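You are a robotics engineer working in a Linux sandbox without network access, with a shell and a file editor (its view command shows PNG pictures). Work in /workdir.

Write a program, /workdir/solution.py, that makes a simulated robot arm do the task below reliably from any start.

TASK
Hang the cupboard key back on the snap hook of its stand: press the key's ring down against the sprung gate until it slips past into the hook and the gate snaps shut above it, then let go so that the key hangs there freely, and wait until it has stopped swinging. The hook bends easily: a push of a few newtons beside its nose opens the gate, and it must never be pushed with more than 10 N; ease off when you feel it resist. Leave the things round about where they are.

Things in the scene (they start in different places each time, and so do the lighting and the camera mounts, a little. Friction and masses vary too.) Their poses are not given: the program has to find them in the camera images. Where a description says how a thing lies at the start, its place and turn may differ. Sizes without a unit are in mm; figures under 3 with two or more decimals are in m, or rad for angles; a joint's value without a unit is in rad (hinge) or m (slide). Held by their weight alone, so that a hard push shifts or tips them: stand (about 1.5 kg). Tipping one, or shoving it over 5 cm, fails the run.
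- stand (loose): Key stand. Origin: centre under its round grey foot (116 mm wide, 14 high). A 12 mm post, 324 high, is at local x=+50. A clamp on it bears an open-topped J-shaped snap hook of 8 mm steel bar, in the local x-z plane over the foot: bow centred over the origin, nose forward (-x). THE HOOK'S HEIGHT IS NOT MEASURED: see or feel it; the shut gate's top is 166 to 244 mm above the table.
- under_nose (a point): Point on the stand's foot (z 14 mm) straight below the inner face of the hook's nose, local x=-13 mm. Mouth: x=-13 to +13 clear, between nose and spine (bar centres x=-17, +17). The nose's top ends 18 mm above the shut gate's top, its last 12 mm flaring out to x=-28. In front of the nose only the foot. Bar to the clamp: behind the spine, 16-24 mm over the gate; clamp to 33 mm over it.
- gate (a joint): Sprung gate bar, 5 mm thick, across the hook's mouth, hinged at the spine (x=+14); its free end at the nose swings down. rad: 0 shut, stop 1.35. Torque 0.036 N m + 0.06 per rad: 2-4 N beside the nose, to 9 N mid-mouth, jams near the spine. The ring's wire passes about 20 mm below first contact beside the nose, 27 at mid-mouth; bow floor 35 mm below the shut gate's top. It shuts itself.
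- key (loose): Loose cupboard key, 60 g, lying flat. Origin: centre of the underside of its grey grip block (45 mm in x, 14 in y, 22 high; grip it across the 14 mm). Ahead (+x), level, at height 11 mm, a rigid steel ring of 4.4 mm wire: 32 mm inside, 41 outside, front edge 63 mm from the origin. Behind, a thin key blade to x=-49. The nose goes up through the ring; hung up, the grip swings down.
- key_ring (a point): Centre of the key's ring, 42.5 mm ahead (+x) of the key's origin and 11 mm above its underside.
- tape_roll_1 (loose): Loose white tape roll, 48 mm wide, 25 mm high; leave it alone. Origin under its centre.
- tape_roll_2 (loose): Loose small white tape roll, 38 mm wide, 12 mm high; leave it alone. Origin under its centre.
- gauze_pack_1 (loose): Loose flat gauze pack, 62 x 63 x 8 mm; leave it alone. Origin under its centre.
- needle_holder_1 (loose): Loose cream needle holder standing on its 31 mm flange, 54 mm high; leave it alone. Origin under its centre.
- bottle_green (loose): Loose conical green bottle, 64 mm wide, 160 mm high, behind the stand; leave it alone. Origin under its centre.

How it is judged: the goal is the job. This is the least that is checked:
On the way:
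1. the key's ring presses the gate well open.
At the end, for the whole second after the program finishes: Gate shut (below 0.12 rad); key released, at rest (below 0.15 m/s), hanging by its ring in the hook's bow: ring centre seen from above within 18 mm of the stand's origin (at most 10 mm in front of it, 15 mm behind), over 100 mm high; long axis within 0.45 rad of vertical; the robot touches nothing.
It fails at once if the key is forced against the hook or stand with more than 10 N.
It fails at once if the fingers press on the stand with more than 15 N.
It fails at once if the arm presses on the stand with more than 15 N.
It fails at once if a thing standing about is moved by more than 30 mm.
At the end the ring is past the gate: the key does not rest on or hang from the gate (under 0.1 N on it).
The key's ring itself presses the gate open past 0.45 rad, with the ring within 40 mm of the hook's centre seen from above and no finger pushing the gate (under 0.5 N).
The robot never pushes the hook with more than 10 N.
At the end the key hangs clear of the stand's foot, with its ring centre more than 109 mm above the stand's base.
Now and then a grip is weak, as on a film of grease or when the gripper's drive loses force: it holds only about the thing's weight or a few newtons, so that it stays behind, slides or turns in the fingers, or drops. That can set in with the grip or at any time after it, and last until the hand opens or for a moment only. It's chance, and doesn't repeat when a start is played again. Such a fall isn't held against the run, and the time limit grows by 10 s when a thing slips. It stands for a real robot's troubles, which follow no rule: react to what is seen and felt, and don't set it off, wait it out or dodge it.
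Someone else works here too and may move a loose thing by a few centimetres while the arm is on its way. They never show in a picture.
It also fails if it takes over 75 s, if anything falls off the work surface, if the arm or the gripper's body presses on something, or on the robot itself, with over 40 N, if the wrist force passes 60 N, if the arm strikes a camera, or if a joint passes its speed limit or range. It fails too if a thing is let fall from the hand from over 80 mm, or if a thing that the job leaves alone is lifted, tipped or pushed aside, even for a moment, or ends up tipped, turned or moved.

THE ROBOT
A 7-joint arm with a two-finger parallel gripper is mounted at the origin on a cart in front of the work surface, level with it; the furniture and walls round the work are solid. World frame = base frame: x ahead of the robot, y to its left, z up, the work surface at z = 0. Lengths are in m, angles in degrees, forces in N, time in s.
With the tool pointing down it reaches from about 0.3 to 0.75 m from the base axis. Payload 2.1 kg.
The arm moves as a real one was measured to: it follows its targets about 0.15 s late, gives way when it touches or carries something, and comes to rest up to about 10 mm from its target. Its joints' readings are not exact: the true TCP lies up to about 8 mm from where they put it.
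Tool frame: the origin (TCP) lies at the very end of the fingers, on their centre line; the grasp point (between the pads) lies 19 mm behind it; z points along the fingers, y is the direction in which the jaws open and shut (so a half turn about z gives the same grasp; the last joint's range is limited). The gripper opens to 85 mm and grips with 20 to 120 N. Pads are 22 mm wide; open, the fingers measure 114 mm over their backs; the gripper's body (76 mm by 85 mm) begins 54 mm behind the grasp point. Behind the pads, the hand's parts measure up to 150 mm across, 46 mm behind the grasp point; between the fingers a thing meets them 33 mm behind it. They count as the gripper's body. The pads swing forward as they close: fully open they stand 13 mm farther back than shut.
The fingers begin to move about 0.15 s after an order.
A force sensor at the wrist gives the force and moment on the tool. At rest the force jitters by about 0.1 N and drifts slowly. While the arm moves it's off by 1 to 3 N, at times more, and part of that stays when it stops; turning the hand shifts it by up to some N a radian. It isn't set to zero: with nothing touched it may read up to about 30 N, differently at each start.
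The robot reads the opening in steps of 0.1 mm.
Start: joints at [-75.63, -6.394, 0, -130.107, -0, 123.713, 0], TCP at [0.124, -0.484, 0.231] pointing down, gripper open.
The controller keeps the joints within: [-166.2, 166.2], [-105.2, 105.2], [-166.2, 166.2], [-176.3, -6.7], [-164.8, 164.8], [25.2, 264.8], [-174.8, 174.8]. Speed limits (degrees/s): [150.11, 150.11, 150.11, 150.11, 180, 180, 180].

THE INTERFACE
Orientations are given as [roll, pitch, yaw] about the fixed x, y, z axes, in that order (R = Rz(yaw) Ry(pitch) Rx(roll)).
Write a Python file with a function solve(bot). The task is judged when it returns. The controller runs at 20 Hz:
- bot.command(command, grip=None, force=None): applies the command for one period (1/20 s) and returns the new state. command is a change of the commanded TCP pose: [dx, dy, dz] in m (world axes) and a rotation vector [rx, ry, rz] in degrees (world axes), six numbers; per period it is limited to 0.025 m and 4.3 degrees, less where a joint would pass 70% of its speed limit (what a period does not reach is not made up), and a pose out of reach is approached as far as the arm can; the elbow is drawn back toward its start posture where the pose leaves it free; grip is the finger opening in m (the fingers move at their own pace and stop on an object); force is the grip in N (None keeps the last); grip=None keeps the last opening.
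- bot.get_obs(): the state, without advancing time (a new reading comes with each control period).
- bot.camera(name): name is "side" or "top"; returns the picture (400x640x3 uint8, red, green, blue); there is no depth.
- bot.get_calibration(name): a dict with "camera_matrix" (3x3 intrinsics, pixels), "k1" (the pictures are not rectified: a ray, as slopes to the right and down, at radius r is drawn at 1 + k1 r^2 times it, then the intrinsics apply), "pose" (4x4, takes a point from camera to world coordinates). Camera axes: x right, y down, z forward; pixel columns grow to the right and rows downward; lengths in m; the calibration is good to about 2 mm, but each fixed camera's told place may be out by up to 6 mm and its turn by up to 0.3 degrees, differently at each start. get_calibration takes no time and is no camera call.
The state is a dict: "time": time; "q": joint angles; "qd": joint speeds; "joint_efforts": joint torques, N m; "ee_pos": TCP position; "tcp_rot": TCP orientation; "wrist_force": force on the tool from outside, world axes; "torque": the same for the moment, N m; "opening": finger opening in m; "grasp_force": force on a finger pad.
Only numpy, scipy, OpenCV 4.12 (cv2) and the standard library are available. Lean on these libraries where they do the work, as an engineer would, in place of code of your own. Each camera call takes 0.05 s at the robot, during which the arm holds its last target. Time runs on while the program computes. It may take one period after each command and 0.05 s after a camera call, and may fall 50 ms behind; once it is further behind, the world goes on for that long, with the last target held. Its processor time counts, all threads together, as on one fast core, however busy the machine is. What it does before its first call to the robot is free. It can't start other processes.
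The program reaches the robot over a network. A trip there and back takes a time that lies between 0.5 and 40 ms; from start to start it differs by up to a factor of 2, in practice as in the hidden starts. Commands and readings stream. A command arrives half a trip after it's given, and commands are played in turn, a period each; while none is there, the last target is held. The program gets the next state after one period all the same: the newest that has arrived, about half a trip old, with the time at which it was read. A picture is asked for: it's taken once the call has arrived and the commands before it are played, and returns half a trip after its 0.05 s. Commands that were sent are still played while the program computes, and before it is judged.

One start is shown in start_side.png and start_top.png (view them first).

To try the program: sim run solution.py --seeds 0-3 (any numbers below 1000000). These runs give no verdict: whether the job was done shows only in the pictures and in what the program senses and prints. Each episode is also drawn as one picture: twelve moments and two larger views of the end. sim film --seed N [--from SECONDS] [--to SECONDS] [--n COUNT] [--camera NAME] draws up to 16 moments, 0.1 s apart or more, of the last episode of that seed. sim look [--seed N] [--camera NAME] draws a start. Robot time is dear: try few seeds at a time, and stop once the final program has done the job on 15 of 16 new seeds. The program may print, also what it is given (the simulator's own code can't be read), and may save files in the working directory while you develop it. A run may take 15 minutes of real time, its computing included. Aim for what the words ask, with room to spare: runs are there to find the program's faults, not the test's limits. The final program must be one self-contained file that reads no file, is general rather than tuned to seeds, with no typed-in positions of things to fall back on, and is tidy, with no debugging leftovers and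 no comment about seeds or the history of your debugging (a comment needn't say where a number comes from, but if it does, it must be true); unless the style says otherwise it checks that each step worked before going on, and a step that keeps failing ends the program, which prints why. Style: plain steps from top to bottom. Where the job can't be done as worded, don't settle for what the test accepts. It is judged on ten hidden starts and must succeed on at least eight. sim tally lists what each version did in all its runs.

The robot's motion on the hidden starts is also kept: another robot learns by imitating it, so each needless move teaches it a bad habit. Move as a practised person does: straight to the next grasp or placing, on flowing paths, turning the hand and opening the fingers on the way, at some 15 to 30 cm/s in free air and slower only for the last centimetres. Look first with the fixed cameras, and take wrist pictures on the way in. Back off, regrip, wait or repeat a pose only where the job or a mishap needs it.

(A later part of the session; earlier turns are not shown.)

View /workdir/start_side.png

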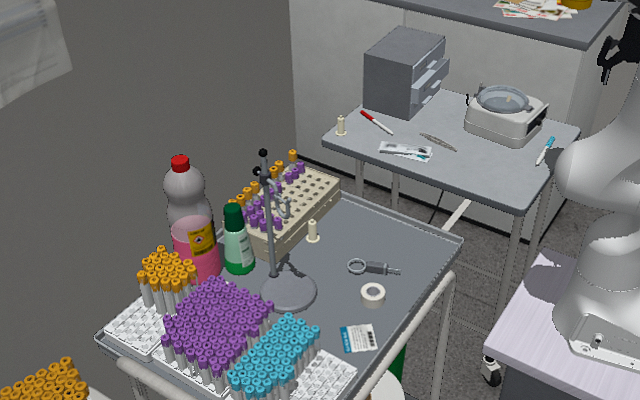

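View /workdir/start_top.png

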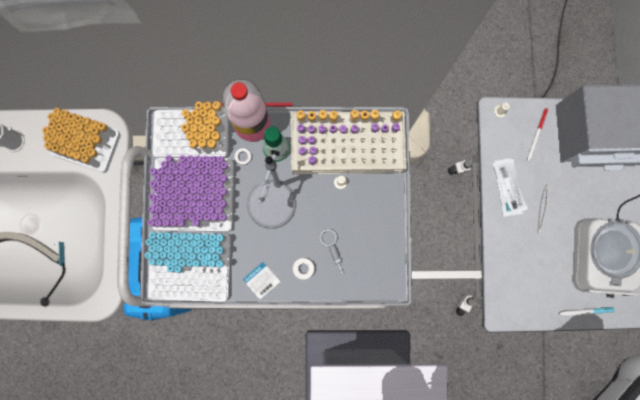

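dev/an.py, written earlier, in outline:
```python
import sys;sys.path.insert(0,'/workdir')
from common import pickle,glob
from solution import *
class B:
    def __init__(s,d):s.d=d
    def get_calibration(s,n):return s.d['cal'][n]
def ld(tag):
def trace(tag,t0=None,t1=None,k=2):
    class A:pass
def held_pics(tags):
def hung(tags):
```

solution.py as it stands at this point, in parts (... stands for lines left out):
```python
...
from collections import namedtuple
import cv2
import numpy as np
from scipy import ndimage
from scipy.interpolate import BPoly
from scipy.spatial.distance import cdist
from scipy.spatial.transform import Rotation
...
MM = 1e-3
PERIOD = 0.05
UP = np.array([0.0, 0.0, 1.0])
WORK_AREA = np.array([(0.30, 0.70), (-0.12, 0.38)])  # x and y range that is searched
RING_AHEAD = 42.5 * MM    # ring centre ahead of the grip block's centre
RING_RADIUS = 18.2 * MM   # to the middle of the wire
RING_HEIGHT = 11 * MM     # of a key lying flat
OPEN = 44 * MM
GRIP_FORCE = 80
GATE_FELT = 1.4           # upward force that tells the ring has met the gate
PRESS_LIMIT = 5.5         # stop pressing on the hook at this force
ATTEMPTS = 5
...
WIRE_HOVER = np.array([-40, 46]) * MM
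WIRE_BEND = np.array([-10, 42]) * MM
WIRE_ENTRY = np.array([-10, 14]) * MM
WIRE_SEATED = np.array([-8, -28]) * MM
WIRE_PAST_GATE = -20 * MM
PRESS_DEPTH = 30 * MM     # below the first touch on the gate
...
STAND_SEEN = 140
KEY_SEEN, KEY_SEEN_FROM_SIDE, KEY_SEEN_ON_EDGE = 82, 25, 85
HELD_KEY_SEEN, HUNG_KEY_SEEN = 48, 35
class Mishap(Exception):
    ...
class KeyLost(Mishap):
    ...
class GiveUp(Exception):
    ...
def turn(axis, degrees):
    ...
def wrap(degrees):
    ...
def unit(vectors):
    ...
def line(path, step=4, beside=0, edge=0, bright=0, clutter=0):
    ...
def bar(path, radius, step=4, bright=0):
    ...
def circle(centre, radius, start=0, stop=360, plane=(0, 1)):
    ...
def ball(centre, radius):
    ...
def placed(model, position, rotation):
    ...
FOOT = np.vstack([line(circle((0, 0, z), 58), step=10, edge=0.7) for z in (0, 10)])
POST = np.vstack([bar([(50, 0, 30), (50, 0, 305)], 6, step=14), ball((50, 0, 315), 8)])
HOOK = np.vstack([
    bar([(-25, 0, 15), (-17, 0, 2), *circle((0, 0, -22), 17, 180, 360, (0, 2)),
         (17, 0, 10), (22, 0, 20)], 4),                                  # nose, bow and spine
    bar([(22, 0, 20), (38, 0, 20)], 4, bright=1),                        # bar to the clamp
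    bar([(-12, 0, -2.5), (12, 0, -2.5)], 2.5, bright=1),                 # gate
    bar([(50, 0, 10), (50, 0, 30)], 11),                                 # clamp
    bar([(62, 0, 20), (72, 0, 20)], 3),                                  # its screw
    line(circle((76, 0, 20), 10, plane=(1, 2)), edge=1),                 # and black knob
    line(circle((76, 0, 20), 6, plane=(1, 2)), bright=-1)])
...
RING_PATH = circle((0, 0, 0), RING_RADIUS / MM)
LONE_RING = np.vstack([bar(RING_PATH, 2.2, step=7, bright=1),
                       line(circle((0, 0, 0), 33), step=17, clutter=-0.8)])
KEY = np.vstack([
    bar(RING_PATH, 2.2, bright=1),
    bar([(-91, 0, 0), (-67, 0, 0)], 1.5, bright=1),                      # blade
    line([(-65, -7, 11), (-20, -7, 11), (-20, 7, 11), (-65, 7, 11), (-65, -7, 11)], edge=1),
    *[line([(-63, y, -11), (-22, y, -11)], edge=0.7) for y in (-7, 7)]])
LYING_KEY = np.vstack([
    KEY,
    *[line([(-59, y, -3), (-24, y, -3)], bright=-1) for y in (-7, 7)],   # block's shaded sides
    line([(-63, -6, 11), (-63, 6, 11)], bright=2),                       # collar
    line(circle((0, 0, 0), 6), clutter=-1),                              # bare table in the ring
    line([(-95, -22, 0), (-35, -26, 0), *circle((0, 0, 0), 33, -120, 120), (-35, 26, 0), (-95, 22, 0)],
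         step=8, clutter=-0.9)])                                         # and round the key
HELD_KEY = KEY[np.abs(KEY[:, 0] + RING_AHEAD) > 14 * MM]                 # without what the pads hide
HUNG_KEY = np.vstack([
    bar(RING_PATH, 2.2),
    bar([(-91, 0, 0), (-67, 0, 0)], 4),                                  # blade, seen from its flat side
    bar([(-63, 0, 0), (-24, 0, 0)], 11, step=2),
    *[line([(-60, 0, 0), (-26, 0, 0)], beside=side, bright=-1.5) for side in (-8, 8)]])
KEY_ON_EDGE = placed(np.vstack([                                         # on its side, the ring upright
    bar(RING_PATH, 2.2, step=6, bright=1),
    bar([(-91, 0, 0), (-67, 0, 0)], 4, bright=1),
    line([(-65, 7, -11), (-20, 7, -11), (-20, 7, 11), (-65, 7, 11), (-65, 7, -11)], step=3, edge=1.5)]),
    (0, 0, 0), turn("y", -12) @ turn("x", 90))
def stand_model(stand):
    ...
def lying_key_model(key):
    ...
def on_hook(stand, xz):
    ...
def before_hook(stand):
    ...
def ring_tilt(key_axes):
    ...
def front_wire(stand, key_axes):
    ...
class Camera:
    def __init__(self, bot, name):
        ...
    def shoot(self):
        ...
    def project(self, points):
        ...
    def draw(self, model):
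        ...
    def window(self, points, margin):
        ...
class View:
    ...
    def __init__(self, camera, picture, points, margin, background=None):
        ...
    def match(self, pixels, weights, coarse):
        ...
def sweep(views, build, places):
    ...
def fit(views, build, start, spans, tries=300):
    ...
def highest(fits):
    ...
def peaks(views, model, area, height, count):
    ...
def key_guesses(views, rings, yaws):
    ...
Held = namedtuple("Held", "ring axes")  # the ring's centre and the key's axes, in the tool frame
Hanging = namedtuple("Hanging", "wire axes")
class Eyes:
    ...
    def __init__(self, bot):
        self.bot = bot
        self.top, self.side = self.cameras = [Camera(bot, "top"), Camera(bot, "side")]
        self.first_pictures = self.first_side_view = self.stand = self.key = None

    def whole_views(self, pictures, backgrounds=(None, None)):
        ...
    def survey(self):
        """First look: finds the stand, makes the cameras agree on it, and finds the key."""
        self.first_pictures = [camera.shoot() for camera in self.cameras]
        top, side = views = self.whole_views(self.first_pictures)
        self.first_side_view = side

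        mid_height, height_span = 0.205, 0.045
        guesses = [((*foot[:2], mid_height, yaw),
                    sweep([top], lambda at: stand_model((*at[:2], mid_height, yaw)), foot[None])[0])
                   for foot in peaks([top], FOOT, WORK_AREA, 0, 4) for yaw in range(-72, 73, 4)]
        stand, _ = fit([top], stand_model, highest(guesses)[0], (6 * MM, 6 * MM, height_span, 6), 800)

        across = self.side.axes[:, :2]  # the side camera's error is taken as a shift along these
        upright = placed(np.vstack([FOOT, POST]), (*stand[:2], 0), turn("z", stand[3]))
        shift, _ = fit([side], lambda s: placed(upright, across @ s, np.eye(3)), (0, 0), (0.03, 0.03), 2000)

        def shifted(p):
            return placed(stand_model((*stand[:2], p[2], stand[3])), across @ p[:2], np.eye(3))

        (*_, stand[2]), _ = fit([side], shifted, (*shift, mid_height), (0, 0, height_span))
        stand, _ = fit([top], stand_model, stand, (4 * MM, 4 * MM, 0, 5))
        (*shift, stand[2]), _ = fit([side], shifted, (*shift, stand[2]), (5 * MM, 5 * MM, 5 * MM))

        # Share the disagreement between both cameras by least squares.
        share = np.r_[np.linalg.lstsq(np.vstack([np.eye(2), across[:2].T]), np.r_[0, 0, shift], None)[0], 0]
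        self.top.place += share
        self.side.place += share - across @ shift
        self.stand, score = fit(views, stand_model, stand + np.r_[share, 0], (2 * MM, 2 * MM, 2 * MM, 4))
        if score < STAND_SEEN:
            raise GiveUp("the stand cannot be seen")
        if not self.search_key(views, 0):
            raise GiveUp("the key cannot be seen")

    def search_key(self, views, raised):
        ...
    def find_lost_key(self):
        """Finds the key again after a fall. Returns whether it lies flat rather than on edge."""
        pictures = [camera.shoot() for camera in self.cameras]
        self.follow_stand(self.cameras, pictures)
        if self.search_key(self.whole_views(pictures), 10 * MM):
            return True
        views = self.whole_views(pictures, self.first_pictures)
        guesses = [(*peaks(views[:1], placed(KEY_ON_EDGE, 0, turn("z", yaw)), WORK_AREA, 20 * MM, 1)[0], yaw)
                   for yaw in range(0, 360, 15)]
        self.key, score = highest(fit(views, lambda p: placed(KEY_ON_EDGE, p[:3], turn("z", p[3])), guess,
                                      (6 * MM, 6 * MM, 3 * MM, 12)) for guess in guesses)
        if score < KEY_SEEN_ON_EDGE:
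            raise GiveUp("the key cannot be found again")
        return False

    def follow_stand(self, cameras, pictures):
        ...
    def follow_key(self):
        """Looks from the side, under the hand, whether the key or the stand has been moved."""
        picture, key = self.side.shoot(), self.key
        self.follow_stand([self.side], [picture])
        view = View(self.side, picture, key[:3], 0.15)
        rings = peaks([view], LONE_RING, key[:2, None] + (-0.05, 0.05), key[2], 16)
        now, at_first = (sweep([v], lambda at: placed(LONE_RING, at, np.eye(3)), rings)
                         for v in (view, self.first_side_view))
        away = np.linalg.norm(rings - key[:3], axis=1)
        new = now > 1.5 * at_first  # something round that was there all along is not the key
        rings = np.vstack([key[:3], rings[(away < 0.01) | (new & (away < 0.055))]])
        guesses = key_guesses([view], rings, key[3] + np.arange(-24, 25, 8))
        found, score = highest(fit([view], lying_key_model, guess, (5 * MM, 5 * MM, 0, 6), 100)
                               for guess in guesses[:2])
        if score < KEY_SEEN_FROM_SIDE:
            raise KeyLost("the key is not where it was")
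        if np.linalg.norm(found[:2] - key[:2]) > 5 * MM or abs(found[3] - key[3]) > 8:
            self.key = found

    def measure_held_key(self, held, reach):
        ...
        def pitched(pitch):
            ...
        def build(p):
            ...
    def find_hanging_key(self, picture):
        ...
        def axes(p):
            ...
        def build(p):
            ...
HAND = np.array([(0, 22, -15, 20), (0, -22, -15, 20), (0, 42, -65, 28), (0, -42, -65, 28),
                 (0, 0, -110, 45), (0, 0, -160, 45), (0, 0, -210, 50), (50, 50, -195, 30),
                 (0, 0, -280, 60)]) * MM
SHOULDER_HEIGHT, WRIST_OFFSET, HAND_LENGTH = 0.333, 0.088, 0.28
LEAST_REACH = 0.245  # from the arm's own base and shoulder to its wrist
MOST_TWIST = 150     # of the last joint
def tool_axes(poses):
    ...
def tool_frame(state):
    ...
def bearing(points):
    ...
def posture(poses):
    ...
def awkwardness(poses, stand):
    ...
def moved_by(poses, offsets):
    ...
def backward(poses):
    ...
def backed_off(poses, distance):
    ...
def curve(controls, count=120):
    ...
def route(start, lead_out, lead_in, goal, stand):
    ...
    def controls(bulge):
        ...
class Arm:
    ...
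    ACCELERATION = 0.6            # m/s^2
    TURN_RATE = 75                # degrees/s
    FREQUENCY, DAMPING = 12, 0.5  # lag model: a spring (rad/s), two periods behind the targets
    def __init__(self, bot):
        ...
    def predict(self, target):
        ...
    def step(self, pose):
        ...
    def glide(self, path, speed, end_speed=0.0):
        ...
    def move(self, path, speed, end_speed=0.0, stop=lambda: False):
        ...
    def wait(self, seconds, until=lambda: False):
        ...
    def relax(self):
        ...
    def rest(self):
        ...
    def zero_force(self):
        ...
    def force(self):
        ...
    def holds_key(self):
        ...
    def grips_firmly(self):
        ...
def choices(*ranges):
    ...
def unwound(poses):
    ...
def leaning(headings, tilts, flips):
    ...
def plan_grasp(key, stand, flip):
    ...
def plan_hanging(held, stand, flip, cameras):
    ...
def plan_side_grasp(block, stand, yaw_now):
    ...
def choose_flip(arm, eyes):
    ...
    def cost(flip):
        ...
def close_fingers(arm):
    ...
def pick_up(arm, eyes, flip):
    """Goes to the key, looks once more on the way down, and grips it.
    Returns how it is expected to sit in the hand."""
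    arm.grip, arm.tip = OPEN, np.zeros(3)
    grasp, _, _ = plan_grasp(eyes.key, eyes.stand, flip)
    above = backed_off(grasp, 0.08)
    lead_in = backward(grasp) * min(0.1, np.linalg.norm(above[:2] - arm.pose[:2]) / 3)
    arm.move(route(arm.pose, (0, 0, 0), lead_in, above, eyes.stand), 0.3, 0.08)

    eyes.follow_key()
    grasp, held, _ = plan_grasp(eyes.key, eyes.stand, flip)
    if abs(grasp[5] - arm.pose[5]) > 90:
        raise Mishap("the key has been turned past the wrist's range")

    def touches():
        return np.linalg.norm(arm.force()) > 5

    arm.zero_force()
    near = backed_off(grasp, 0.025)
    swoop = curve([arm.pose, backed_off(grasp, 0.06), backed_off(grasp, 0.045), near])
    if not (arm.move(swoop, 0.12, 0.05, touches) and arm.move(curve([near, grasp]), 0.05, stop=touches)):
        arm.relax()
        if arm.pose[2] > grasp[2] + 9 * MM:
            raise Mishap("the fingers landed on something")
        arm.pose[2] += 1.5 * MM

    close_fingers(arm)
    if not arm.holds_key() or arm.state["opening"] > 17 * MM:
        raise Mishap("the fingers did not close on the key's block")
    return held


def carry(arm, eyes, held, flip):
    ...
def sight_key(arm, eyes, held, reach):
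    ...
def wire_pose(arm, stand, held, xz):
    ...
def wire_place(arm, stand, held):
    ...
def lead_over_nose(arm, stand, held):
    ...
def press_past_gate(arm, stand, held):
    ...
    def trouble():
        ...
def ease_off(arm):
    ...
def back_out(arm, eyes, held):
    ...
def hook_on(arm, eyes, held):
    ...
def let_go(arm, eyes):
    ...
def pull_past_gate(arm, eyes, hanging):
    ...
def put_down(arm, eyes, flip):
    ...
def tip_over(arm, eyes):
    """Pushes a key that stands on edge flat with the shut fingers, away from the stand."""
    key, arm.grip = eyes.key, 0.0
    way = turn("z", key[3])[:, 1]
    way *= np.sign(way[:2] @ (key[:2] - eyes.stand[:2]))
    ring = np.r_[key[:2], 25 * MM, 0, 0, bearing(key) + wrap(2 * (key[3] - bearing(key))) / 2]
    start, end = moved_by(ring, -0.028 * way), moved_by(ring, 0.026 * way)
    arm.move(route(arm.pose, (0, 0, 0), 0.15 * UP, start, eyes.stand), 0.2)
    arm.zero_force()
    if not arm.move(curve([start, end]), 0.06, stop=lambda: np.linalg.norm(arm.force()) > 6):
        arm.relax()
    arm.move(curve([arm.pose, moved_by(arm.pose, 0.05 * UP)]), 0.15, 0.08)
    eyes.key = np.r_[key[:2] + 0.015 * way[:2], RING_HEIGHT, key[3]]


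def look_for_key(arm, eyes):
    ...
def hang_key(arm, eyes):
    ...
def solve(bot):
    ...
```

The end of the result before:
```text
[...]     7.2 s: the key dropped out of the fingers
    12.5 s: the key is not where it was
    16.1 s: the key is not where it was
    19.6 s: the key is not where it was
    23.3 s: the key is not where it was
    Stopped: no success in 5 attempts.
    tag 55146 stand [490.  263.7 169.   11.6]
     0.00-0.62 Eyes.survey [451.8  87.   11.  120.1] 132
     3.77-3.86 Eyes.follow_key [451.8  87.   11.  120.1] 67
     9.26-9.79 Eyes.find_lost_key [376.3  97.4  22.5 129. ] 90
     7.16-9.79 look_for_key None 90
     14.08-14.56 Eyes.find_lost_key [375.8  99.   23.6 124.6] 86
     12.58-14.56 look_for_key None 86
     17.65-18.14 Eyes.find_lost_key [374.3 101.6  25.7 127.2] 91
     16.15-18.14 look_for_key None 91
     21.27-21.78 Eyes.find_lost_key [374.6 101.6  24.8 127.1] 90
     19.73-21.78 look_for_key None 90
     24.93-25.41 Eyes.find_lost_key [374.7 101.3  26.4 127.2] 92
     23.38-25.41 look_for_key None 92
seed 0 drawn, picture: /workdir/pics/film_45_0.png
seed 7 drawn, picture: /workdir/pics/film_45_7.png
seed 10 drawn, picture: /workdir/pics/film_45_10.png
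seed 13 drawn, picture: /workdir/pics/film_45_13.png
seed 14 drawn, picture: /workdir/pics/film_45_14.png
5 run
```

```bash
cd /workdir/dev; python3 -c "
from an import *
R=[]
for t in(67245,55146):
    d,e=ld(t);E=[x for x in d['ev'] if x[0]=='Eyes.find_lost_key'][0];k=E[5];key=E[3];T=[]
    for c,im in((e.top,d['pics'][k-2][1]),(e.side,d['pics'][k-1][1]),(e.side,d['pics'][k][1])):
        p=c.project(key[None,:3])[0][0].astype(int)-50;T.append(cv2.resize(im[p[1]:p[1]+100,p[0]:p[0]+100,::-1],None,fx=5,fy=5,interpolation=cv2.INTER_CUBIC))
    R.append(np.hstack(T))
cv2.imwrite('../pics/z.png',np.vstack(R))"
```

View /workdir/pics/z.png

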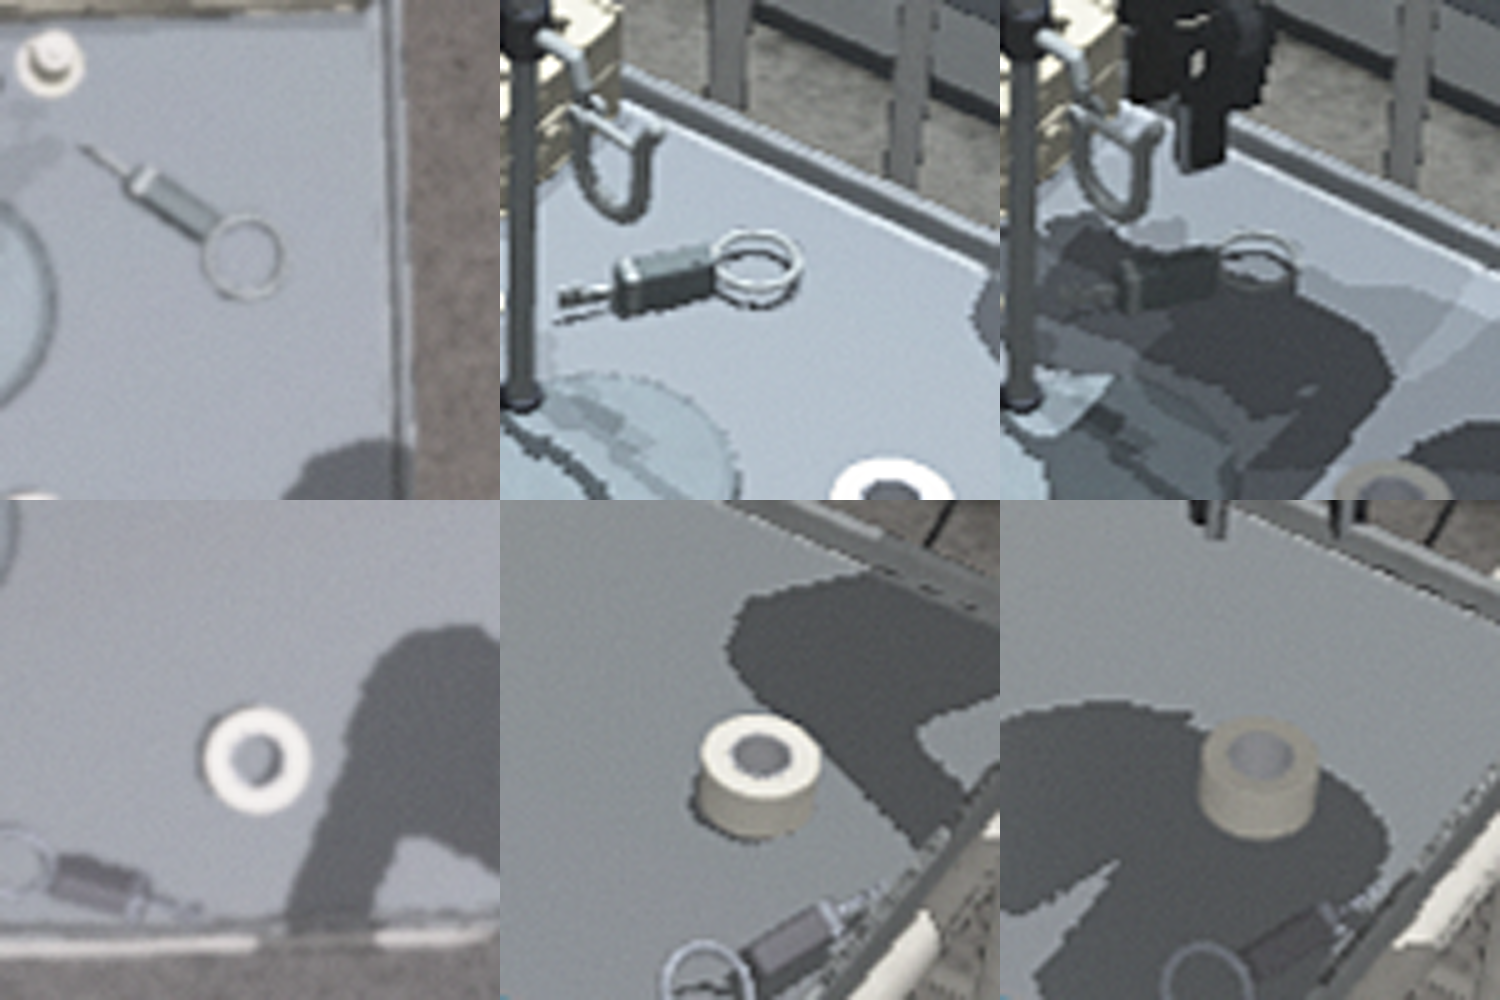

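```bash
cd /workdir; python3 - <<'E'
s=open('solution.py').read()
def rep(a,b):
    global s
    assert s.count(a)==1,(s.count(a),a); s=s.replace(a,b)
def between(a,b,new):
    global s
    i=s.index(a);j=s.index(b,i) if b else len(s);s=s[:i]+new+s[j:]
rep("        self.first_pictures = self.first_side_view = self.stand = self.key = None\n","""        self.first_pictures = self.first_views = self.first_key = self.stand = self.key = None
        self.key_touched = False  # since both cameras last saw it
""")
rep("""        top, side = views = self.whole_views(self.first_pictures)
        self.first_side_view = side
""","""        top, side = views = self.first_views = self.whole_views(self.first_pictures)
""")
between("        if not self.search_key(views, 0):","        views = self.whole_views(pictures, self.first_pictures)",'''        if not self.fit_key(views, peaks(views, LONE_RING, WORK_AREA, RING_HEIGHT, 16), 0):
            raise GiveUp("the key cannot be seen")
        self.first_key = self.key.copy()

    def fit_key(self, views, rings, raised):
        """Whether the key lies flat at one of the ring places, or up to `raised` higher."""
        self.key, score = highest(fit(views, lying_key_model, guess, (6 * MM, 6 * MM, raised, 9))
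                                  for guess in key_guesses(views, rings, np.arange(0, 360, 8))[:4])
        self.key[2] = max(self.key[2], RING_HEIGHT)
        return score > KEY_SEEN

    def ring_places(self, views, area, height):
        """Likely places of the ring, leaving out other round things that were there all along."""
        rings = peaks(views, LONE_RING, area, height, 20)
        first_views = [first for first in self.first_views if any(first.camera is v.camera for v in views)]
        now, at_first = (sweep(some, lambda at: placed(LONE_RING, at, np.eye(3)), rings)
                         for some in (views, first_views))
        return rings[(now > 1.5 * at_first) | (np.linalg.norm(rings - self.first_key[:3], axis=1) < 0.015)]

    def find_lost_key(self):
        """Finds the key again after a fall. Returns whether it lies flat rather than on edge."""
        pictures = [camera.shoot() for camera in self.cameras]
        self.key_touched = False
        self.follow_stand(self.cameras, pictures)
        views = self.whole_views(pictures)
        rings = np.vstack([self.key[:3], self.ring_places(views, WORK_AREA, RING_HEIGHT + 3 * MM)])
        if self.fit_key(views, rings, 10 * MM):
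            return True
''')
between("        rings = peaks([view], LONE_RING, key[:2, None]","        guesses = key_guesses([view]",'''        rings = self.ring_places([view], key[:2, None] + (-0.05, 0.05), key[2])
        rings = np.vstack([key[:3], rings[np.linalg.norm(rings - key[:3], axis=1) < 0.055]])
''')
rep('''        if score < KEY_SEEN_FROM_SIDE:
            raise KeyLost("the key is not where it was")
        if np.linalg.norm(found[:2] - key[:2]) > 5 * MM or abs(found[3] - key[3]) > 8:
            self.key = found
''','''        if score < KEY_SEEN_FROM_SIDE:  # the hand's shadow can hide it: trust an untouched key's place
            if self.key_touched:
                raise KeyLost("the key is not where it was")
        elif np.linalg.norm(found[:2] - key[:2]) > 5 * MM or abs(found[3] - key[3]) > 8:
            self.key = found
''')
rep("    eyes.follow_key()\n","    eyes.follow_key()\n    eyes.key_touched = True\n")
rep("RING_HEIGHT, key[3]]\n","RING_HEIGHT, key[3]]\n    eyes.key_touched = True\n")
open('solution.py','w').write(s)
E
sed -n '150,$p' solution.py; awk 'length>115' solution.py | wc -l; wc -l solution.py
```

```text
    bar(RING_PATH, 2.2, step=6, bright=1),
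    bar([(-91, 0, 0), (-67, 0, 0)], 4, bright=1),
    line([(-65, 7, -11), (-20, 7, -11), (-20, 7, 11), (-65, 7, 11), (-65, 7, -11)], step=3, edge=1.5)]),
    (0, 0, 0), turn("y", -12) @ turn("x", 90))


def stand_model(stand):
    """stand: x, y, height of the shut gate's top, yaw."""
    x, y, height, yaw = stand
    rotation = turn("z", yaw)
    return np.vstack([placed(FOOT, (x, y, 0), rotation), placed(POST, (x, y, 0), rotation),
                      placed(HOOK, (x, y, height), rotation)])


def lying_key_model(key):
    """key: ring centre x, y, z, and yaw."""
    return placed(LYING_KEY, key[:3], turn("z", key[3]))


def on_hook(stand, xz):
    """World position of a point in the hook's plane."""
    return stand[:3] + turn("z", stand[3]) @ (xz[0], 0, xz[1])


def before_hook(stand):
    """The way, from a place near the nose, that leads away from the hook."""
    return turn("z", stand[3]) @ (-0.04, 0, 0.01)


def ring_tilt(key_axes):
    """By how much the key's ring end points above level."""
    return np.degrees(np.arcsin(key_axes[..., 2, 0]))


def front_wire(stand, key_axes):
    """From the ring's centre to the part of its wire that enters the hook."""
    way = unit(np.cross(turn("z", stand[3])[:, 1], key_axes[..., 2]))
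    return RING_RADIUS * way * np.sign((way * key_axes[..., 0]).sum(-1, keepdims=True))


# ------------------------------------------------------------------ matching models to pictures

class Camera:
    def __init__(self, bot, name):
        calibration = bot.get_calibration(name)
        self.bot, self.name = bot, name
        self.matrix, self.k1 = calibration["camera_matrix"], calibration["k1"]
        self.axes = calibration["pose"][:3, :3]
        self.place = calibration["pose"][:3, 3].copy()

    def shoot(self):
        return self.bot.camera(self.name)

    def project(self, points):
        """Pixels of world points, and the pixels per metre there."""
        local = (points - self.place) @ self.axes
        slope = local[:, :2] / local[:, 2:]
        slope *= 1 + self.k1 * (slope ** 2).sum(1, keepdims=True)
        return slope * self.matrix[0, 0] + self.matrix[:2, 2], self.matrix[0, 0] / local[:, 2]

    def draw(self, model):
        """Pixel of each sample, and its weights for the four layers of a View."""
        pixels, scale = self.project(model[:, :3])
        way = self.project(model[:, :3] + MM * model[:, 3:6])[0] - pixels
        length = np.linalg.norm(way, axis=1) + 1e-9
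        nx, ny = -way[:, 1] / length, way[:, 0] / length
        edge = model[:, 7] * np.minimum(1, 2 * length / (scale * MM))  # little for a bar seen end on
        return (pixels + np.c_[nx, ny] * (model[:, 6] * scale)[:, None],
                np.c_[edge * (nx * nx - ny * ny), edge * 2 * nx * ny, model[:, 8:]])

    def window(self, points, margin):
        """Rows and columns of the picture that show these points, with a margin in m."""
        pixels, scale = self.project(np.atleast_2d(points))
        x0, y0 = np.clip(pixels.min(0) - margin * scale.max(), 0, (600, 360)).astype(int)
        x1, y1 = np.maximum(pixels.max(0) + margin * scale.max(), (x0 + 20, y0 + 20)).astype(int)
        return slice(y0, y1), slice(x0, x1)


class View:
    """The part of a picture round some points, enlarged twice, as four layers: edge direction
    (cosine and sine of twice its angle), local brightness, and clutter.
    Given an earlier picture as background, only what has changed since then counts."""

    def __init__(self, camera, picture, points, margin, background=None):
        self.camera = camera
        window = camera.window(points, margin)
        self.corner = np.array([window[1].start, window[0].start])
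        levels = 170 * np.log(picture[window] + np.float32(20))  # keeps contrast in shadows
        big = cv2.resize(levels, None, fx=2, fy=2, interpolation=cv2.INTER_CUBIC)
        gx, gy = (cv2.Sobel(big, -1, dx, 1 - dx, scale=0.25) for dx in (1, 0))
        xx, yy, xy, grey = (cv2.transform(layer, np.full((1, 3), 1 / 3))
                            for layer in (gx * gx, gy * gy, gx * gy, big))
        strength = np.sqrt(xx + yy + 9)
        gain = 1 / (strength * (strength + 6))
        relief = grey - cv2.GaussianBlur(grey, (0, 0), 3.5)
        self.fine = cv2.merge([(xx - yy) * gain, 2 * xy * gain, relief / (np.abs(relief) + 9),
                               (xx + yy) * gain])
        if background is not None:
            change = cv2.absdiff(picture[window], background[window]).mean(2, dtype=np.float32)
            change = cv2.resize(cv2.dilate(change, np.ones((3, 3))), None, fx=2, fy=2)
            self.fine *= np.clip((change - 3) / 5, 0, 1)[..., None]
        self.coarse = cv2.GaussianBlur(self.fine, (0, 0), 1.4)

    def match(self, pixels, weights, coarse):
        """Score of each try; pixels is tries x samples x 2."""
        at = pixels.astype(np.float32, copy=False) * 2 + np.float32(0.5 - 2 * self.corner)
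        found = cv2.remap(self.coarse if coarse else self.fine, at, None, cv2.INTER_LINEAR)
        return found.reshape(len(at), -1) @ weights.astype(np.float32).ravel()


def sweep(views, build, places):
    """Score of the model build(place) at each of the places; it is drawn only once."""
    centre = places.mean(0, keepdims=True)
    model, total = build(centre[0]), 0
    for view in views:
        pixels, weights = view.camera.draw(model)
        middle, scale = view.camera.project(centre)
        moved, scales = view.camera.project(places)
        shapes = np.float32(scales / scale)[:, None, None] * np.float32(pixels - middle)
        total = total + view.match(np.float32(moved)[:, None] + shapes, weights, True)
    return total


def fit(views, build, start, spans, tries=300):
    """The parameters within about spans of start for which build(parameters) matches best,
    and their score."""
    best, spans = np.array(start, float), np.array(spans, float)
    random = np.random.default_rng(0)
    for stage, width in enumerate((1, 0.4, 0.22, 0.12, 0.06)):
        if stage in (0, 2):  # the pixels move linearly with small changes of the parameters
            origin = best
            models = [build(origin + step) for step in np.vstack([0 * spans, np.diag(0.1 * spans)])]
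            drawn = [[view.camera.draw(model) for model in models] for view in views]
        steps = random.uniform(-width, width, (tries if stage == 0 else 100, len(best)))
        steps[0] = 0
        steps += (best - origin) / np.where(spans, spans, 1)
        scores = 0
        for view, ((pixels, weights), *others) in zip(views, drawn):
            slopes = np.float32([10 * (other - pixels).ravel() for other, _ in others])
            moved = np.float32(steps) @ slopes + np.float32(pixels.ravel())
            scores = scores + view.match(moved.reshape(len(steps), -1, 2), weights, stage < 2)
        best = origin + spans * steps[np.argsort(-scores)[:1 if stage < 2 else 4]].mean(0)
    return best, scores.max()


def highest(fits):
    return max(fits, key=lambda found: found[1])


def peaks(views, model, area, height, count):
    """The best separate places for a model, unturned, within an x and y range."""
    x, y = np.meshgrid(np.arange(*area[0], 3 * MM), np.arange(*area[1], 3 * MM))
    places = np.c_[x.ravel(), y.ravel(), np.full(x.size, height)]
    scores = sweep(views, lambda at: placed(model, at, np.eye(3)), places)
    tops = np.flatnonzero(scores == ndimage.maximum_filter(scores.reshape(x.shape), 5).ravel())
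    return places[tops[np.argsort(-scores[tops])[:count]]]


def key_guesses(views, rings, yaws):
    """A lying key for each ring place, at its best yaw; the best matches come first."""
    scores = np.array([sweep(views, lambda at: lying_key_model((*at, yaw)), rings) for yaw in yaws])
    return np.c_[rings, yaws[scores.argmax(0)]][np.argsort(-scores.max(0))]


Held = namedtuple("Held", "ring axes")  # the ring's centre and the key's axes, in the tool frame
Hanging = namedtuple("Hanging", "wire axes")


class Eyes:
    """Both cameras, and where the stand and the lying key were last seen."""

    def __init__(self, bot):
        self.bot = bot
        self.top, self.side = self.cameras = [Camera(bot, "top"), Camera(bot, "side")]
        self.first_pictures = self.first_views = self.first_key = self.stand = self.key = None
        self.key_touched = False  # since both cameras last saw it

    def whole_views(self, pictures, backgrounds=(None, None)):
        corners = np.stack(np.meshgrid(*WORK_AREA, (0, 0.33)), -1).reshape(-1, 3)
        return [View(camera, picture, corners, 0.02, background)
                for camera, picture, background in zip(self.cameras, pictures, backgrounds)]

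    def survey(self):
        """First look: finds the stand, makes the cameras agree on it, and finds the key."""
        self.first_pictures = [camera.shoot() for camera in self.cameras]
        top, side = views = self.first_views = self.whole_views(self.first_pictures)

        mid_height, height_span = 0.205, 0.045
        guesses = [((*foot[:2], mid_height, yaw),
                    sweep([top], lambda at: stand_model((*at[:2], mid_height, yaw)), foot[None])[0])
                   for foot in peaks([top], FOOT, WORK_AREA, 0, 4) for yaw in range(-72, 73, 4)]
        stand, _ = fit([top], stand_model, highest(guesses)[0], (6 * MM, 6 * MM, height_span, 6), 800)

        across = self.side.axes[:, :2]  # the side camera's error is taken as a shift along these
        upright = placed(np.vstack([FOOT, POST]), (*stand[:2], 0), turn("z", stand[3]))
        shift, _ = fit([side], lambda s: placed(upright, across @ s, np.eye(3)), (0, 0), (0.03, 0.03), 2000)

        def shifted(p):
            return placed(stand_model((*stand[:2], p[2], stand[3])), across @ p[:2], np.eye(3))

        (*_, stand[2]), _ = fit([side], shifted, (*shift, mid_height), (0, 0, height_span))
        stand, _ = fit([top], stand_model, stand, (4 * MM, 4 * MM, 0, 5))
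        (*shift, stand[2]), _ = fit([side], shifted, (*shift, stand[2]), (5 * MM, 5 * MM, 5 * MM))

        # Share the disagreement between both cameras by least squares.
        share = np.r_[np.linalg.lstsq(np.vstack([np.eye(2), across[:2].T]), np.r_[0, 0, shift], None)[0], 0]
        self.top.place += share
        self.side.place += share - across @ shift
        self.stand, score = fit(views, stand_model, stand + np.r_[share, 0], (2 * MM, 2 * MM, 2 * MM, 4))
        if score < STAND_SEEN:
            raise GiveUp("the stand cannot be seen")
        if not self.fit_key(views, peaks(views, LONE_RING, WORK_AREA, RING_HEIGHT, 16), 0):
            raise GiveUp("the key cannot be seen")
        self.first_key = self.key.copy()

    def fit_key(self, views, rings, raised):
        """Whether the key lies flat at one of the ring places, or up to `raised` higher."""
        self.key, score = highest(fit(views, lying_key_model, guess, (6 * MM, 6 * MM, raised, 9))
                                  for guess in key_guesses(views, rings, np.arange(0, 360, 8))[:4])
        self.key[2] = max(self.key[2], RING_HEIGHT)
        return score > KEY_SEEN

    def ring_places(self, views, area, height):
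        """Likely places of the ring, leaving out other round things that were there all along."""
        rings = peaks(views, LONE_RING, area, height, 20)
        first_views = [first for first in self.first_views if any(first.camera is v.camera for v in views)]
        now, at_first = (sweep(some, lambda at: placed(LONE_RING, at, np.eye(3)), rings)
                         for some in (views, first_views))
        return rings[(now > 1.5 * at_first) | (np.linalg.norm(rings - self.first_key[:3], axis=1) < 0.015)]

    def find_lost_key(self):
        """Finds the key again after a fall. Returns whether it lies flat rather than on edge."""
        pictures = [camera.shoot() for camera in self.cameras]
        self.key_touched = False
        self.follow_stand(self.cameras, pictures)
        views = self.whole_views(pictures)
        rings = np.vstack([self.key[:3], self.ring_places(views, WORK_AREA, RING_HEIGHT + 3 * MM)])
        if self.fit_key(views, rings, 10 * MM):
            return True
        views = self.whole_views(pictures, self.first_pictures)
        guesses = [(*peaks(views[:1], placed(KEY_ON_EDGE, 0, turn("z", yaw)), WORK_AREA, 20 * MM, 1)[0], yaw)
                   for yaw in range(0, 360, 15)]
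        self.key, score = highest(fit(views, lambda p: placed(KEY_ON_EDGE, p[:3], turn("z", p[3])), guess,
                                      (6 * MM, 6 * MM, 3 * MM, 12)) for guess in guesses)
        if score < KEY_SEEN_ON_EDGE:
            raise GiveUp("the key cannot be found again")
        return False

    def follow_stand(self, cameras, pictures):
        """Takes note if the stand has been moved. Returns the views of it."""
        outline = stand_model(self.stand)[:, :3]
        views = [View(camera, picture, outline, 0.05) for camera, picture in zip(cameras, pictures)]
        score = sweep(views, lambda at: stand_model((*at, self.stand[3])), self.stand[None, :3])[0]
        if score < 45 * len(views):
            rough, _ = fit(views, stand_model, self.stand, (0.05, 0.05, 0, 12), 3000)
            stand, new_score = fit(views, stand_model, rough, (5 * MM, 5 * MM, 0, 8))
            if new_score > STAND_SEEN * len(views) / 2:
                self.stand = stand
        return views

    def follow_key(self):
        """Looks from the side, under the hand, whether the key or the stand has been moved."""
        picture, key = self.side.shoot(), self.key
        self.follow_stand([self.side], [picture])
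        view = View(self.side, picture, key[:3], 0.15)
        rings = self.ring_places([view], key[:2, None] + (-0.05, 0.05), key[2])
        rings = np.vstack([key[:3], rings[np.linalg.norm(rings - key[:3], axis=1) < 0.055]])
        guesses = key_guesses([view], rings, key[3] + np.arange(-24, 25, 8))
        found, score = highest(fit([view], lying_key_model, guess, (5 * MM, 5 * MM, 0, 6), 100)
                               for guess in guesses[:2])
        if score < KEY_SEEN_FROM_SIDE:  # the hand's shadow can hide it: trust an untouched key's place
            if self.key_touched:
                raise KeyLost("the key is not where it was")
        elif np.linalg.norm(found[:2] - key[:2]) > 5 * MM or abs(found[3] - key[3]) > 8:
            self.key = found

    def measure_held_key(self, held, reach):
        """How the key sits in the hand, if it is within `reach` of what is expected and has at
        most pitched between the pads; otherwise None. The same pictures measure the stand."""
        pictures, places = [], [self.bot.get_obs()["ee_pos"]]
        for camera in self.cameras:
            pictures.append(camera.shoot())
            places.append(self.bot.get_obs()["ee_pos"])
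        stand_views = self.follow_stand(self.cameras, pictures)
        self.stand, _ = fit(stand_views, stand_model, self.stand, (2 * MM, 2 * MM, 0, 2), 100)
< truncated lines 286-536 >
..."
    poses = poses.copy()
    poses[:, 5] = bearing(poses) - wrap(bearing(poses) - poses[:, 5])
    return poses


def leaning(headings, tilts, flips):
    """Poses at the origin with the fingers tilted toward a heading and the jaws level."""
    angles = np.radians(headings)
    return np.c_[np.zeros((len(tilts), 3)), tilts * np.sin(angles), -tilts * np.cos(angles), headings + flips]


def plan_grasp(key, stand, flip):
    """The pose that grips the key's block, leaning only if the stand is in the way, how the key
    will then be held, and a cost. flip is the hand's yaw from the key's: 0 or 180."""
    key_axes = turn("z", key[3])
    roll, pitch = choices(range(-15, 16, 5), range(-24, 25, 6))
    poses = np.zeros((len(roll), 6))
    poses[:, 3:5] = np.outer(roll, key_axes[:2, 0]) + np.outer(pitch, key_axes[:2, 1])
    poses[:, 5] = key[3] + flip
    behind_ring, past_middle = RING_AHEAD + 2 * MM, 2.5 * MM
    raised = 18 * MM * np.sin(np.radians(np.abs(roll))) + 10 * MM * np.sin(np.radians(np.abs(pitch)))
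    poses[:, :3] = (key[:3] - behind_ring * key_axes[:, 0] + past_middle * tool_axes(poses)[:, :, 2]
                    + np.outer(raised, UP))
    poses = unwound(poses)
    costs = awkwardness(poses, stand) + 0.4 * MM * np.hypot(1.5 * roll, pitch)
    best = costs.argmin()
    axes = turn("x", 180) @ turn("z", flip) @ turn("y", -pitch[best])
    return poses[best], Held(behind_ring * axes[:, 0] - (0, 0, past_middle - raised[best]), axes), costs[best]


def plan_hanging(held, stand, flip, cameras):
    """The pose that holds the key in front of the hook, and a cost. The hand leans back and to
    one side so that the cameras see the ring, within the arm's reach."""
    swing, tilt = choices(range(-10, 46, 5), range(0, 36, 5))
    poses = leaning(stand[3] + swing, tilt, flip)
    axes = tool_axes(poses)
    key_axes = axes @ held.axes
    rings = on_hook(stand, WIRE_HOVER) - front_wire(stand, key_axes)
    poses[:, :3] = rings - axes @ held.ring
    poses = unwound(poses)
    seated = moved_by(poses, on_hook(stand, WIRE_SEATED) - on_hook(stand, WIRE_HOVER))

    centres, radii, reach, twist = posture(poses)
    costs = 2 * np.maximum(0, LEAST_REACH - np.minimum(reach, posture(seated)[2]))
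    costs += 5 * MM * np.maximum(0, np.abs(twist) - MOST_TWIST)
    for camera in cameras:
        rays = unit(camera.place - rings)[:, None]
        gaps = np.linalg.norm(np.cross(centres - rings[:, None], rays), axis=2) - radii
        costs += np.maximum(0, 15 * MM - gaps[:, 2:].min(1))
    costs += 0.3 * MM * np.abs(ring_tilt(key_axes) - 25) + 0.15 * MM * np.abs(swing)
    return poses[costs.argmin()], costs.min()


def plan_side_grasp(block, stand, yaw_now):
    """The pose that grips the block of a hanging key, with the hand leaning well over."""
    swing, tilt, flip = choices(range(-60, 61, 10), (25, 30, 35, 40, 45), (0, 180))
    poses = leaning(stand[3] + swing, tilt, flip)
    poses[:, :3] = block - 6 * MM * backward(poses)
    poses = unwound(poses)
    costs = awkwardness(poses, stand) + 0.15 * MM * np.abs(swing) + 0.05 * MM * np.abs(poses[:, 5] - yaw_now)
    costs[np.minimum(posture(poses)[2], posture(moved_by(poses, -0.035 * UP))[2]) < LEAST_REACH - 0.02] = np.inf
    if costs.min() > 0.04:
        raise GiveUp("the key hangs from the gate, where the hand cannot reach it")
    return poses[costs.argmin()]


def choose_flip(arm, eyes):
    """Of the two ways round to grip the key, the one with less awkwardness and less turning."""
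    def cost(flip):
        grasp, held, grasp_cost = plan_grasp(eyes.key, eyes.stand, flip)
        hover, hover_cost = plan_hanging(held, eyes.stand, flip, eyes.cameras)
        turning = 0.4 * abs(grasp[5] - arm.pose[5]) + abs(hover[5] - grasp[5])  # the way there takes time anyway
        return grasp_cost + hover_cost + 0.1 * MM * turning

    return min((0, 180), key=cost)


# ------------------------------------------------------------------ the steps

def close_fingers(arm):
    arm.grip = 0.0
    arm.wait(0.3)
    arm.wait(0.4, until=lambda: arm.grips_firmly() and arm.state["opening"] < 16 * MM)


def pick_up(arm, eyes, flip):
    """Goes to the key, looks once more on the way down, and grips it.
    Returns how it is expected to sit in the hand."""
    arm.grip, arm.tip = OPEN, np.zeros(3)
    grasp, _, _ = plan_grasp(eyes.key, eyes.stand, flip)
    above = backed_off(grasp, 0.08)
    lead_in = backward(grasp) * min(0.1, np.linalg.norm(above[:2] - arm.pose[:2]) / 3)
    arm.move(route(arm.pose, (0, 0, 0), lead_in, above, eyes.stand), 0.3, 0.08)

    eyes.follow_key()
    eyes.key_touched = True
    grasp, held, _ = plan_grasp(eyes.key, eyes.stand, flip)
    if abs(grasp[5] - arm.pose[5]) > 90:
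        raise Mishap("the key has been turned past the wrist's range")

    def touches():
        return np.linalg.norm(arm.force()) > 5

    arm.zero_force()
    near = backed_off(grasp, 0.025)
    swoop = curve([arm.pose, backed_off(grasp, 0.06), backed_off(grasp, 0.045), near])
    if not (arm.move(swoop, 0.12, 0.05, touches) and arm.move(curve([near, grasp]), 0.05, stop=touches)):
        arm.relax()
        if arm.pose[2] > grasp[2] + 9 * MM:
            raise Mishap("the fingers landed on something")
        arm.pose[2] += 1.5 * MM

    close_fingers(arm)
    if not arm.holds_key() or arm.state["opening"] > 17 * MM:
        raise Mishap("the fingers did not close on the key's block")
    return held


def carry(arm, eyes, held, flip):
    """Brings the ring in front of the hook. Returns how the key is seen to sit in the hand."""
    hover, _ = plan_hanging(held, eyes.stand, flip, eyes.cameras)
    arm.tip = held.ring
    path = route(arm.pose, 0.12 * backward(arm.pose), before_hook(eyes.stand), hover, eyes.stand)
    if not arm.move(path, 0.25, stop=lambda: not arm.holds_key()):
        if np.linalg.norm(arm.state["ee_pos"] - path[0, :3]) < 0.06:
            raise Mishap("the key stayed behind")
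        raise KeyLost("the key dropped out of the fingers")
    return sight_key(arm, eyes, held, 24 * MM)


def sight_key(arm, eyes, held, reach):
    """Measures the key in the hand, and checks that it is held well enough to be hooked on."""
    arm.wait(0.15)
    seen = eyes.measure_held_key(held, reach)
    arm.wait(PERIOD)
    if not arm.holds_key():
        raise KeyLost("the key dropped out of the fingers")
    if not arm.grips_firmly():
        raise Mishap("the grip has gone weak")
    if seen is None or not -10 < ring_tilt(tool_axes(arm.pose) @ seen.axes) < 48:
        raise Mishap("the key has turned in the fingers")
    return seen


def wire_pose(arm, stand, held, xz):
    """The pose, turned as now, that puts the ring's front wire at a point of the hook's plane."""
    axes = tool_axes(arm.pose)
    return np.r_[on_hook(stand, xz) - front_wire(stand, axes @ held.axes) - axes @ held.ring, arm.pose[3:]]


def wire_place(arm, stand, held):
    """Where the ring's front wire is now, in the hook's frame."""
    position, axes = tool_frame(arm.state)
    wire = position + axes @ held.ring + front_wire(stand, axes @ held.axes)
    return (wire - stand[:3]) @ turn("z", stand[3])


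def lead_over_nose(arm, stand, held):
    """Lowers the ring round the nose to just above the gate. Returns whether nothing interfered."""
    arm.tip = held.ring
    arm.zero_force()
    path = curve([arm.pose, wire_pose(arm, stand, held, WIRE_BEND), wire_pose(arm, stand, held, WIRE_ENTRY)])
    return arm.move(path, 0.06, 0.03, stop=lambda: np.linalg.norm(arm.force()) > 3.5 or not arm.grips_firmly())


def press_past_gate(arm, stand, held):
    """Presses the ring down past the gate, giving way sideways and stopping if the hook resists."""
    def trouble():
        return np.linalg.norm(arm.force()) > PRESS_LIMIT or not arm.grips_firmly()

    deepest = WIRE_SEATED - (0, 6 * MM)
    bottom = wire_pose(arm, stand, held, deepest)
    given_way, gate_felt, stop_at = np.zeros(3), False, WIRE_SEATED[1]
    for pose in arm.glide(curve([arm.pose, np.r_[bottom[:2], arm.pose[2] - 0.01, bottom[3:]], bottom]), 0.03):
        sideways = arm.force() * (1, 1, 0)
        given_way += 0.3 * MM * sideways * (1 - 2.5 / max(2.5, np.linalg.norm(sideways)))
        arm.step(moved_by(pose, given_way))
        if trouble():
            break
        if not gate_felt and arm.force()[2] > GATE_FELT:
            gate_felt = True
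            stop_at = min(wire_place(arm, stand, held)[2] - PRESS_DEPTH, WIRE_PAST_GATE - 2 * MM)
        if deepest[1] + pose[2] - bottom[2] < stop_at:
            break
    arm.speed = 0.0
    if not trouble():
        arm.wait(0.2, until=trouble)


def ease_off(arm):
    if np.linalg.norm(arm.force()) > 3:
        arm.relax()
        arm.trim += 0.7 * MM * arm.force()
        arm.wait(0.1)


def back_out(arm, eyes, held):
    """Lifts the ring straight off the hook. Returns False, with the ring put back down,
    if the shut gate holds it."""
    low = arm.pose.copy()
    clear = low.copy()
    clear[2] = max(low[2] + MM, wire_pose(arm, eyes.stand, held, WIRE_HOVER)[2])
    if arm.move(curve([low, clear]), 0.04, stop=lambda: arm.force()[2] < -3):
        return True
    arm.relax()
    arm.move(curve([arm.pose, low]), 0.04, stop=lambda: arm.force()[2] > 3)
    arm.relax()
    return False


def hook_on(arm, eyes, held):
    """Presses the ring into the hook, and makes sure that it has passed the gate."""
    for _ in range(3):
        if lead_over_nose(arm, eyes.stand, held):
            press_past_gate(arm, eyes.stand, held)
        ease_off(arm)
        seen = eyes.measure_held_key(held, 12 * MM)
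        if seen is not None:
            held = seen
            x, y, z = wire_place(arm, eyes.stand, held)
            if abs(x) < 15 * MM and abs(y) < 14 * MM and z < WIRE_PAST_GATE:
                return
        if not arm.holds_key() or not back_out(arm, eyes, held) or not arm.holds_key():
            return  # the key is caught in the hook or has dropped: that shows once the hand is away
        held = sight_key(arm, eyes, held, 16 * MM)
    raise Mishap("the ring does not pass the gate")


def let_go(arm, eyes):
    """Opens the fingers, draws the hand back, and waits until the key hangs still.
    Returns how it hangs."""
    arm.grip = OPEN
    arm.wait(0.35)
    away = moved_by(backed_off(arm.pose, 0.06), turn("z", eyes.stand[3]) @ (-0.015, 0, 0.03))
    arm.move(curve([arm.pose, away]), 0.15)
    window = eyes.side.window(on_hook(eyes.stand, (0, -0.09)), 0.05)
    recent, deadline = [], arm.state["time"] + 25
    while len(recent) < 5 or (np.ptp(recent, axis=0) > 20).sum() >= 10:
        if arm.state["time"] > deadline:
            raise GiveUp("the key does not stop swinging")
        picture = eyes.side.shoot()
        recent = recent[-4:] + [cv2.blur(picture[window], (2, 2)).mean(2)]
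        arm.rest()
    hanging = eyes.find_hanging_key(picture)
    if hanging is None:
        raise KeyLost("the key does not hang on the hook")
    return hanging


def pull_past_gate(arm, eyes, hanging):
    """Grips a key that has dropped onto the shut gate by its block, and pulls it through."""
    stand, arm.tip = eyes.stand, np.zeros(3)
    ring = on_hook(stand, hanging.wire) - RING_RADIUS * hanging.axes[:, 0]
    grasp = plan_side_grasp(ring - RING_AHEAD * hanging.axes[:, 0], stand, arm.pose[5])
    near = backed_off(grasp, 0.05)
    arm.move(route(arm.pose, before_hook(stand), 0.03 * backward(grasp), near, stand), 0.2, 0.05)
    arm.zero_force()
    if arm.move(curve([near, grasp]), 0.05, stop=lambda: np.linalg.norm(arm.force()) > 5):
        arm.wait(0.2)
        arm.zero_force()
        close_fingers(arm)
        position, axes = tool_frame(arm.state)
        held = Held((ring - position) @ axes, axes.T @ hanging.axes)
        arm.tip = held.ring
        arm.relax()
        press_past_gate(arm, stand, held)
    ease_off(arm)


def put_down(arm, eyes, flip):
    """Opens the hand; a badly held key is first laid back where it was picked up.
    Returns False if it drops on the way."""
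    arm.tip = np.zeros(3)
    if arm.grip == 0 and arm.holds_key() and arm.pose[2] > 0.06:
        grasp, _, _ = plan_grasp(eyes.key, eyes.stand, flip)
        above = backed_off(grasp, 0.075)
        path = route(arm.pose, before_hook(eyes.stand), 0.05 * UP, above, eyes.stand)
        if not arm.move(path, 0.25, 0.06, stop=lambda: not arm.holds_key()):
            return False
        arm.zero_force()
        arm.move(curve([above, grasp]), 0.06, stop=lambda: arm.force()[2] > 4)
        arm.relax()
    if arm.grip == 0:
        arm.grip = OPEN
        arm.wait(0.35)
    return True


def tip_over(arm, eyes):
    """Pushes a key that stands on edge flat with the shut fingers, away from the stand."""
    key, arm.grip = eyes.key, 0.0
    way = turn("z", key[3])[:, 1]
    way *= np.sign(way[:2] @ (key[:2] - eyes.stand[:2]))
    ring = np.r_[key[:2], 25 * MM, 0, 0, bearing(key) + wrap(2 * (key[3] - bearing(key))) / 2]
    start, end = moved_by(ring, -0.028 * way), moved_by(ring, 0.026 * way)
    arm.move(route(arm.pose, (0, 0, 0), 0.15 * UP, start, eyes.stand), 0.2)
    arm.zero_force()
    if not arm.move(curve([start, end]), 0.06, stop=lambda: np.linalg.norm(arm.force()) > 6):
        arm.relax()
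    arm.move(curve([arm.pose, moved_by(arm.pose, 0.05 * UP)]), 0.15, 0.08)
    eyes.key = np.r_[key[:2] + 0.015 * way[:2], RING_HEIGHT, key[3]]
    eyes.key_touched = True


def look_for_key(arm, eyes):
    """Moves the hand out of the cameras' way, toward where it came from, and finds the key."""
    arm.grip, arm.tip = OPEN, np.zeros(3)
    aside = np.array([0.38, -0.2, 0.2, 0, 0, 0])
    aside[5] = bearing(aside) + np.clip(arm.pose[5] - bearing(arm.pose), -120, 120)
    arm.move(route(arm.pose, 0.06 * backward(arm.pose), (0, 0, 0), aside, eyes.stand), 0.3)
    if not eyes.find_lost_key():
        tip_over(arm, eyes)


def hang_key(arm, eyes):
    eyes.survey()
    for _ in range(ATTEMPTS):
        flip = choose_flip(arm, eyes)
        try:
            held = pick_up(arm, eyes, flip)
            held = carry(arm, eyes, held, flip)
            hook_on(arm, eyes, held)
            hanging = let_go(arm, eyes)
            if hanging.wire[1] > WIRE_PAST_GATE:
                print(f"{arm.state['time']:.1f} s: the key hangs from the gate")
                pull_past_gate(arm, eyes, hanging)
                if let_go(arm, eyes).wire[1] > WIRE_PAST_GATE:
                    raise GiveUp("the key still hangs from the gate")
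            return
        except Mishap as mishap:
            print(f"{arm.state['time']:.1f} s: {mishap}")
            if isinstance(mishap, KeyLost) or not put_down(arm, eyes, flip):
                look_for_key(arm, eyes)
    raise GiveUp(f"no success in {ATTEMPTS} attempts")


def solve(bot):
    try:
        hang_key(Arm(bot), Eyes(bot))
        print("The key hangs still on the hook.")
    except GiveUp as reason:
        print(f"Stopped: {reason}.")
1
1027 solution.py
```

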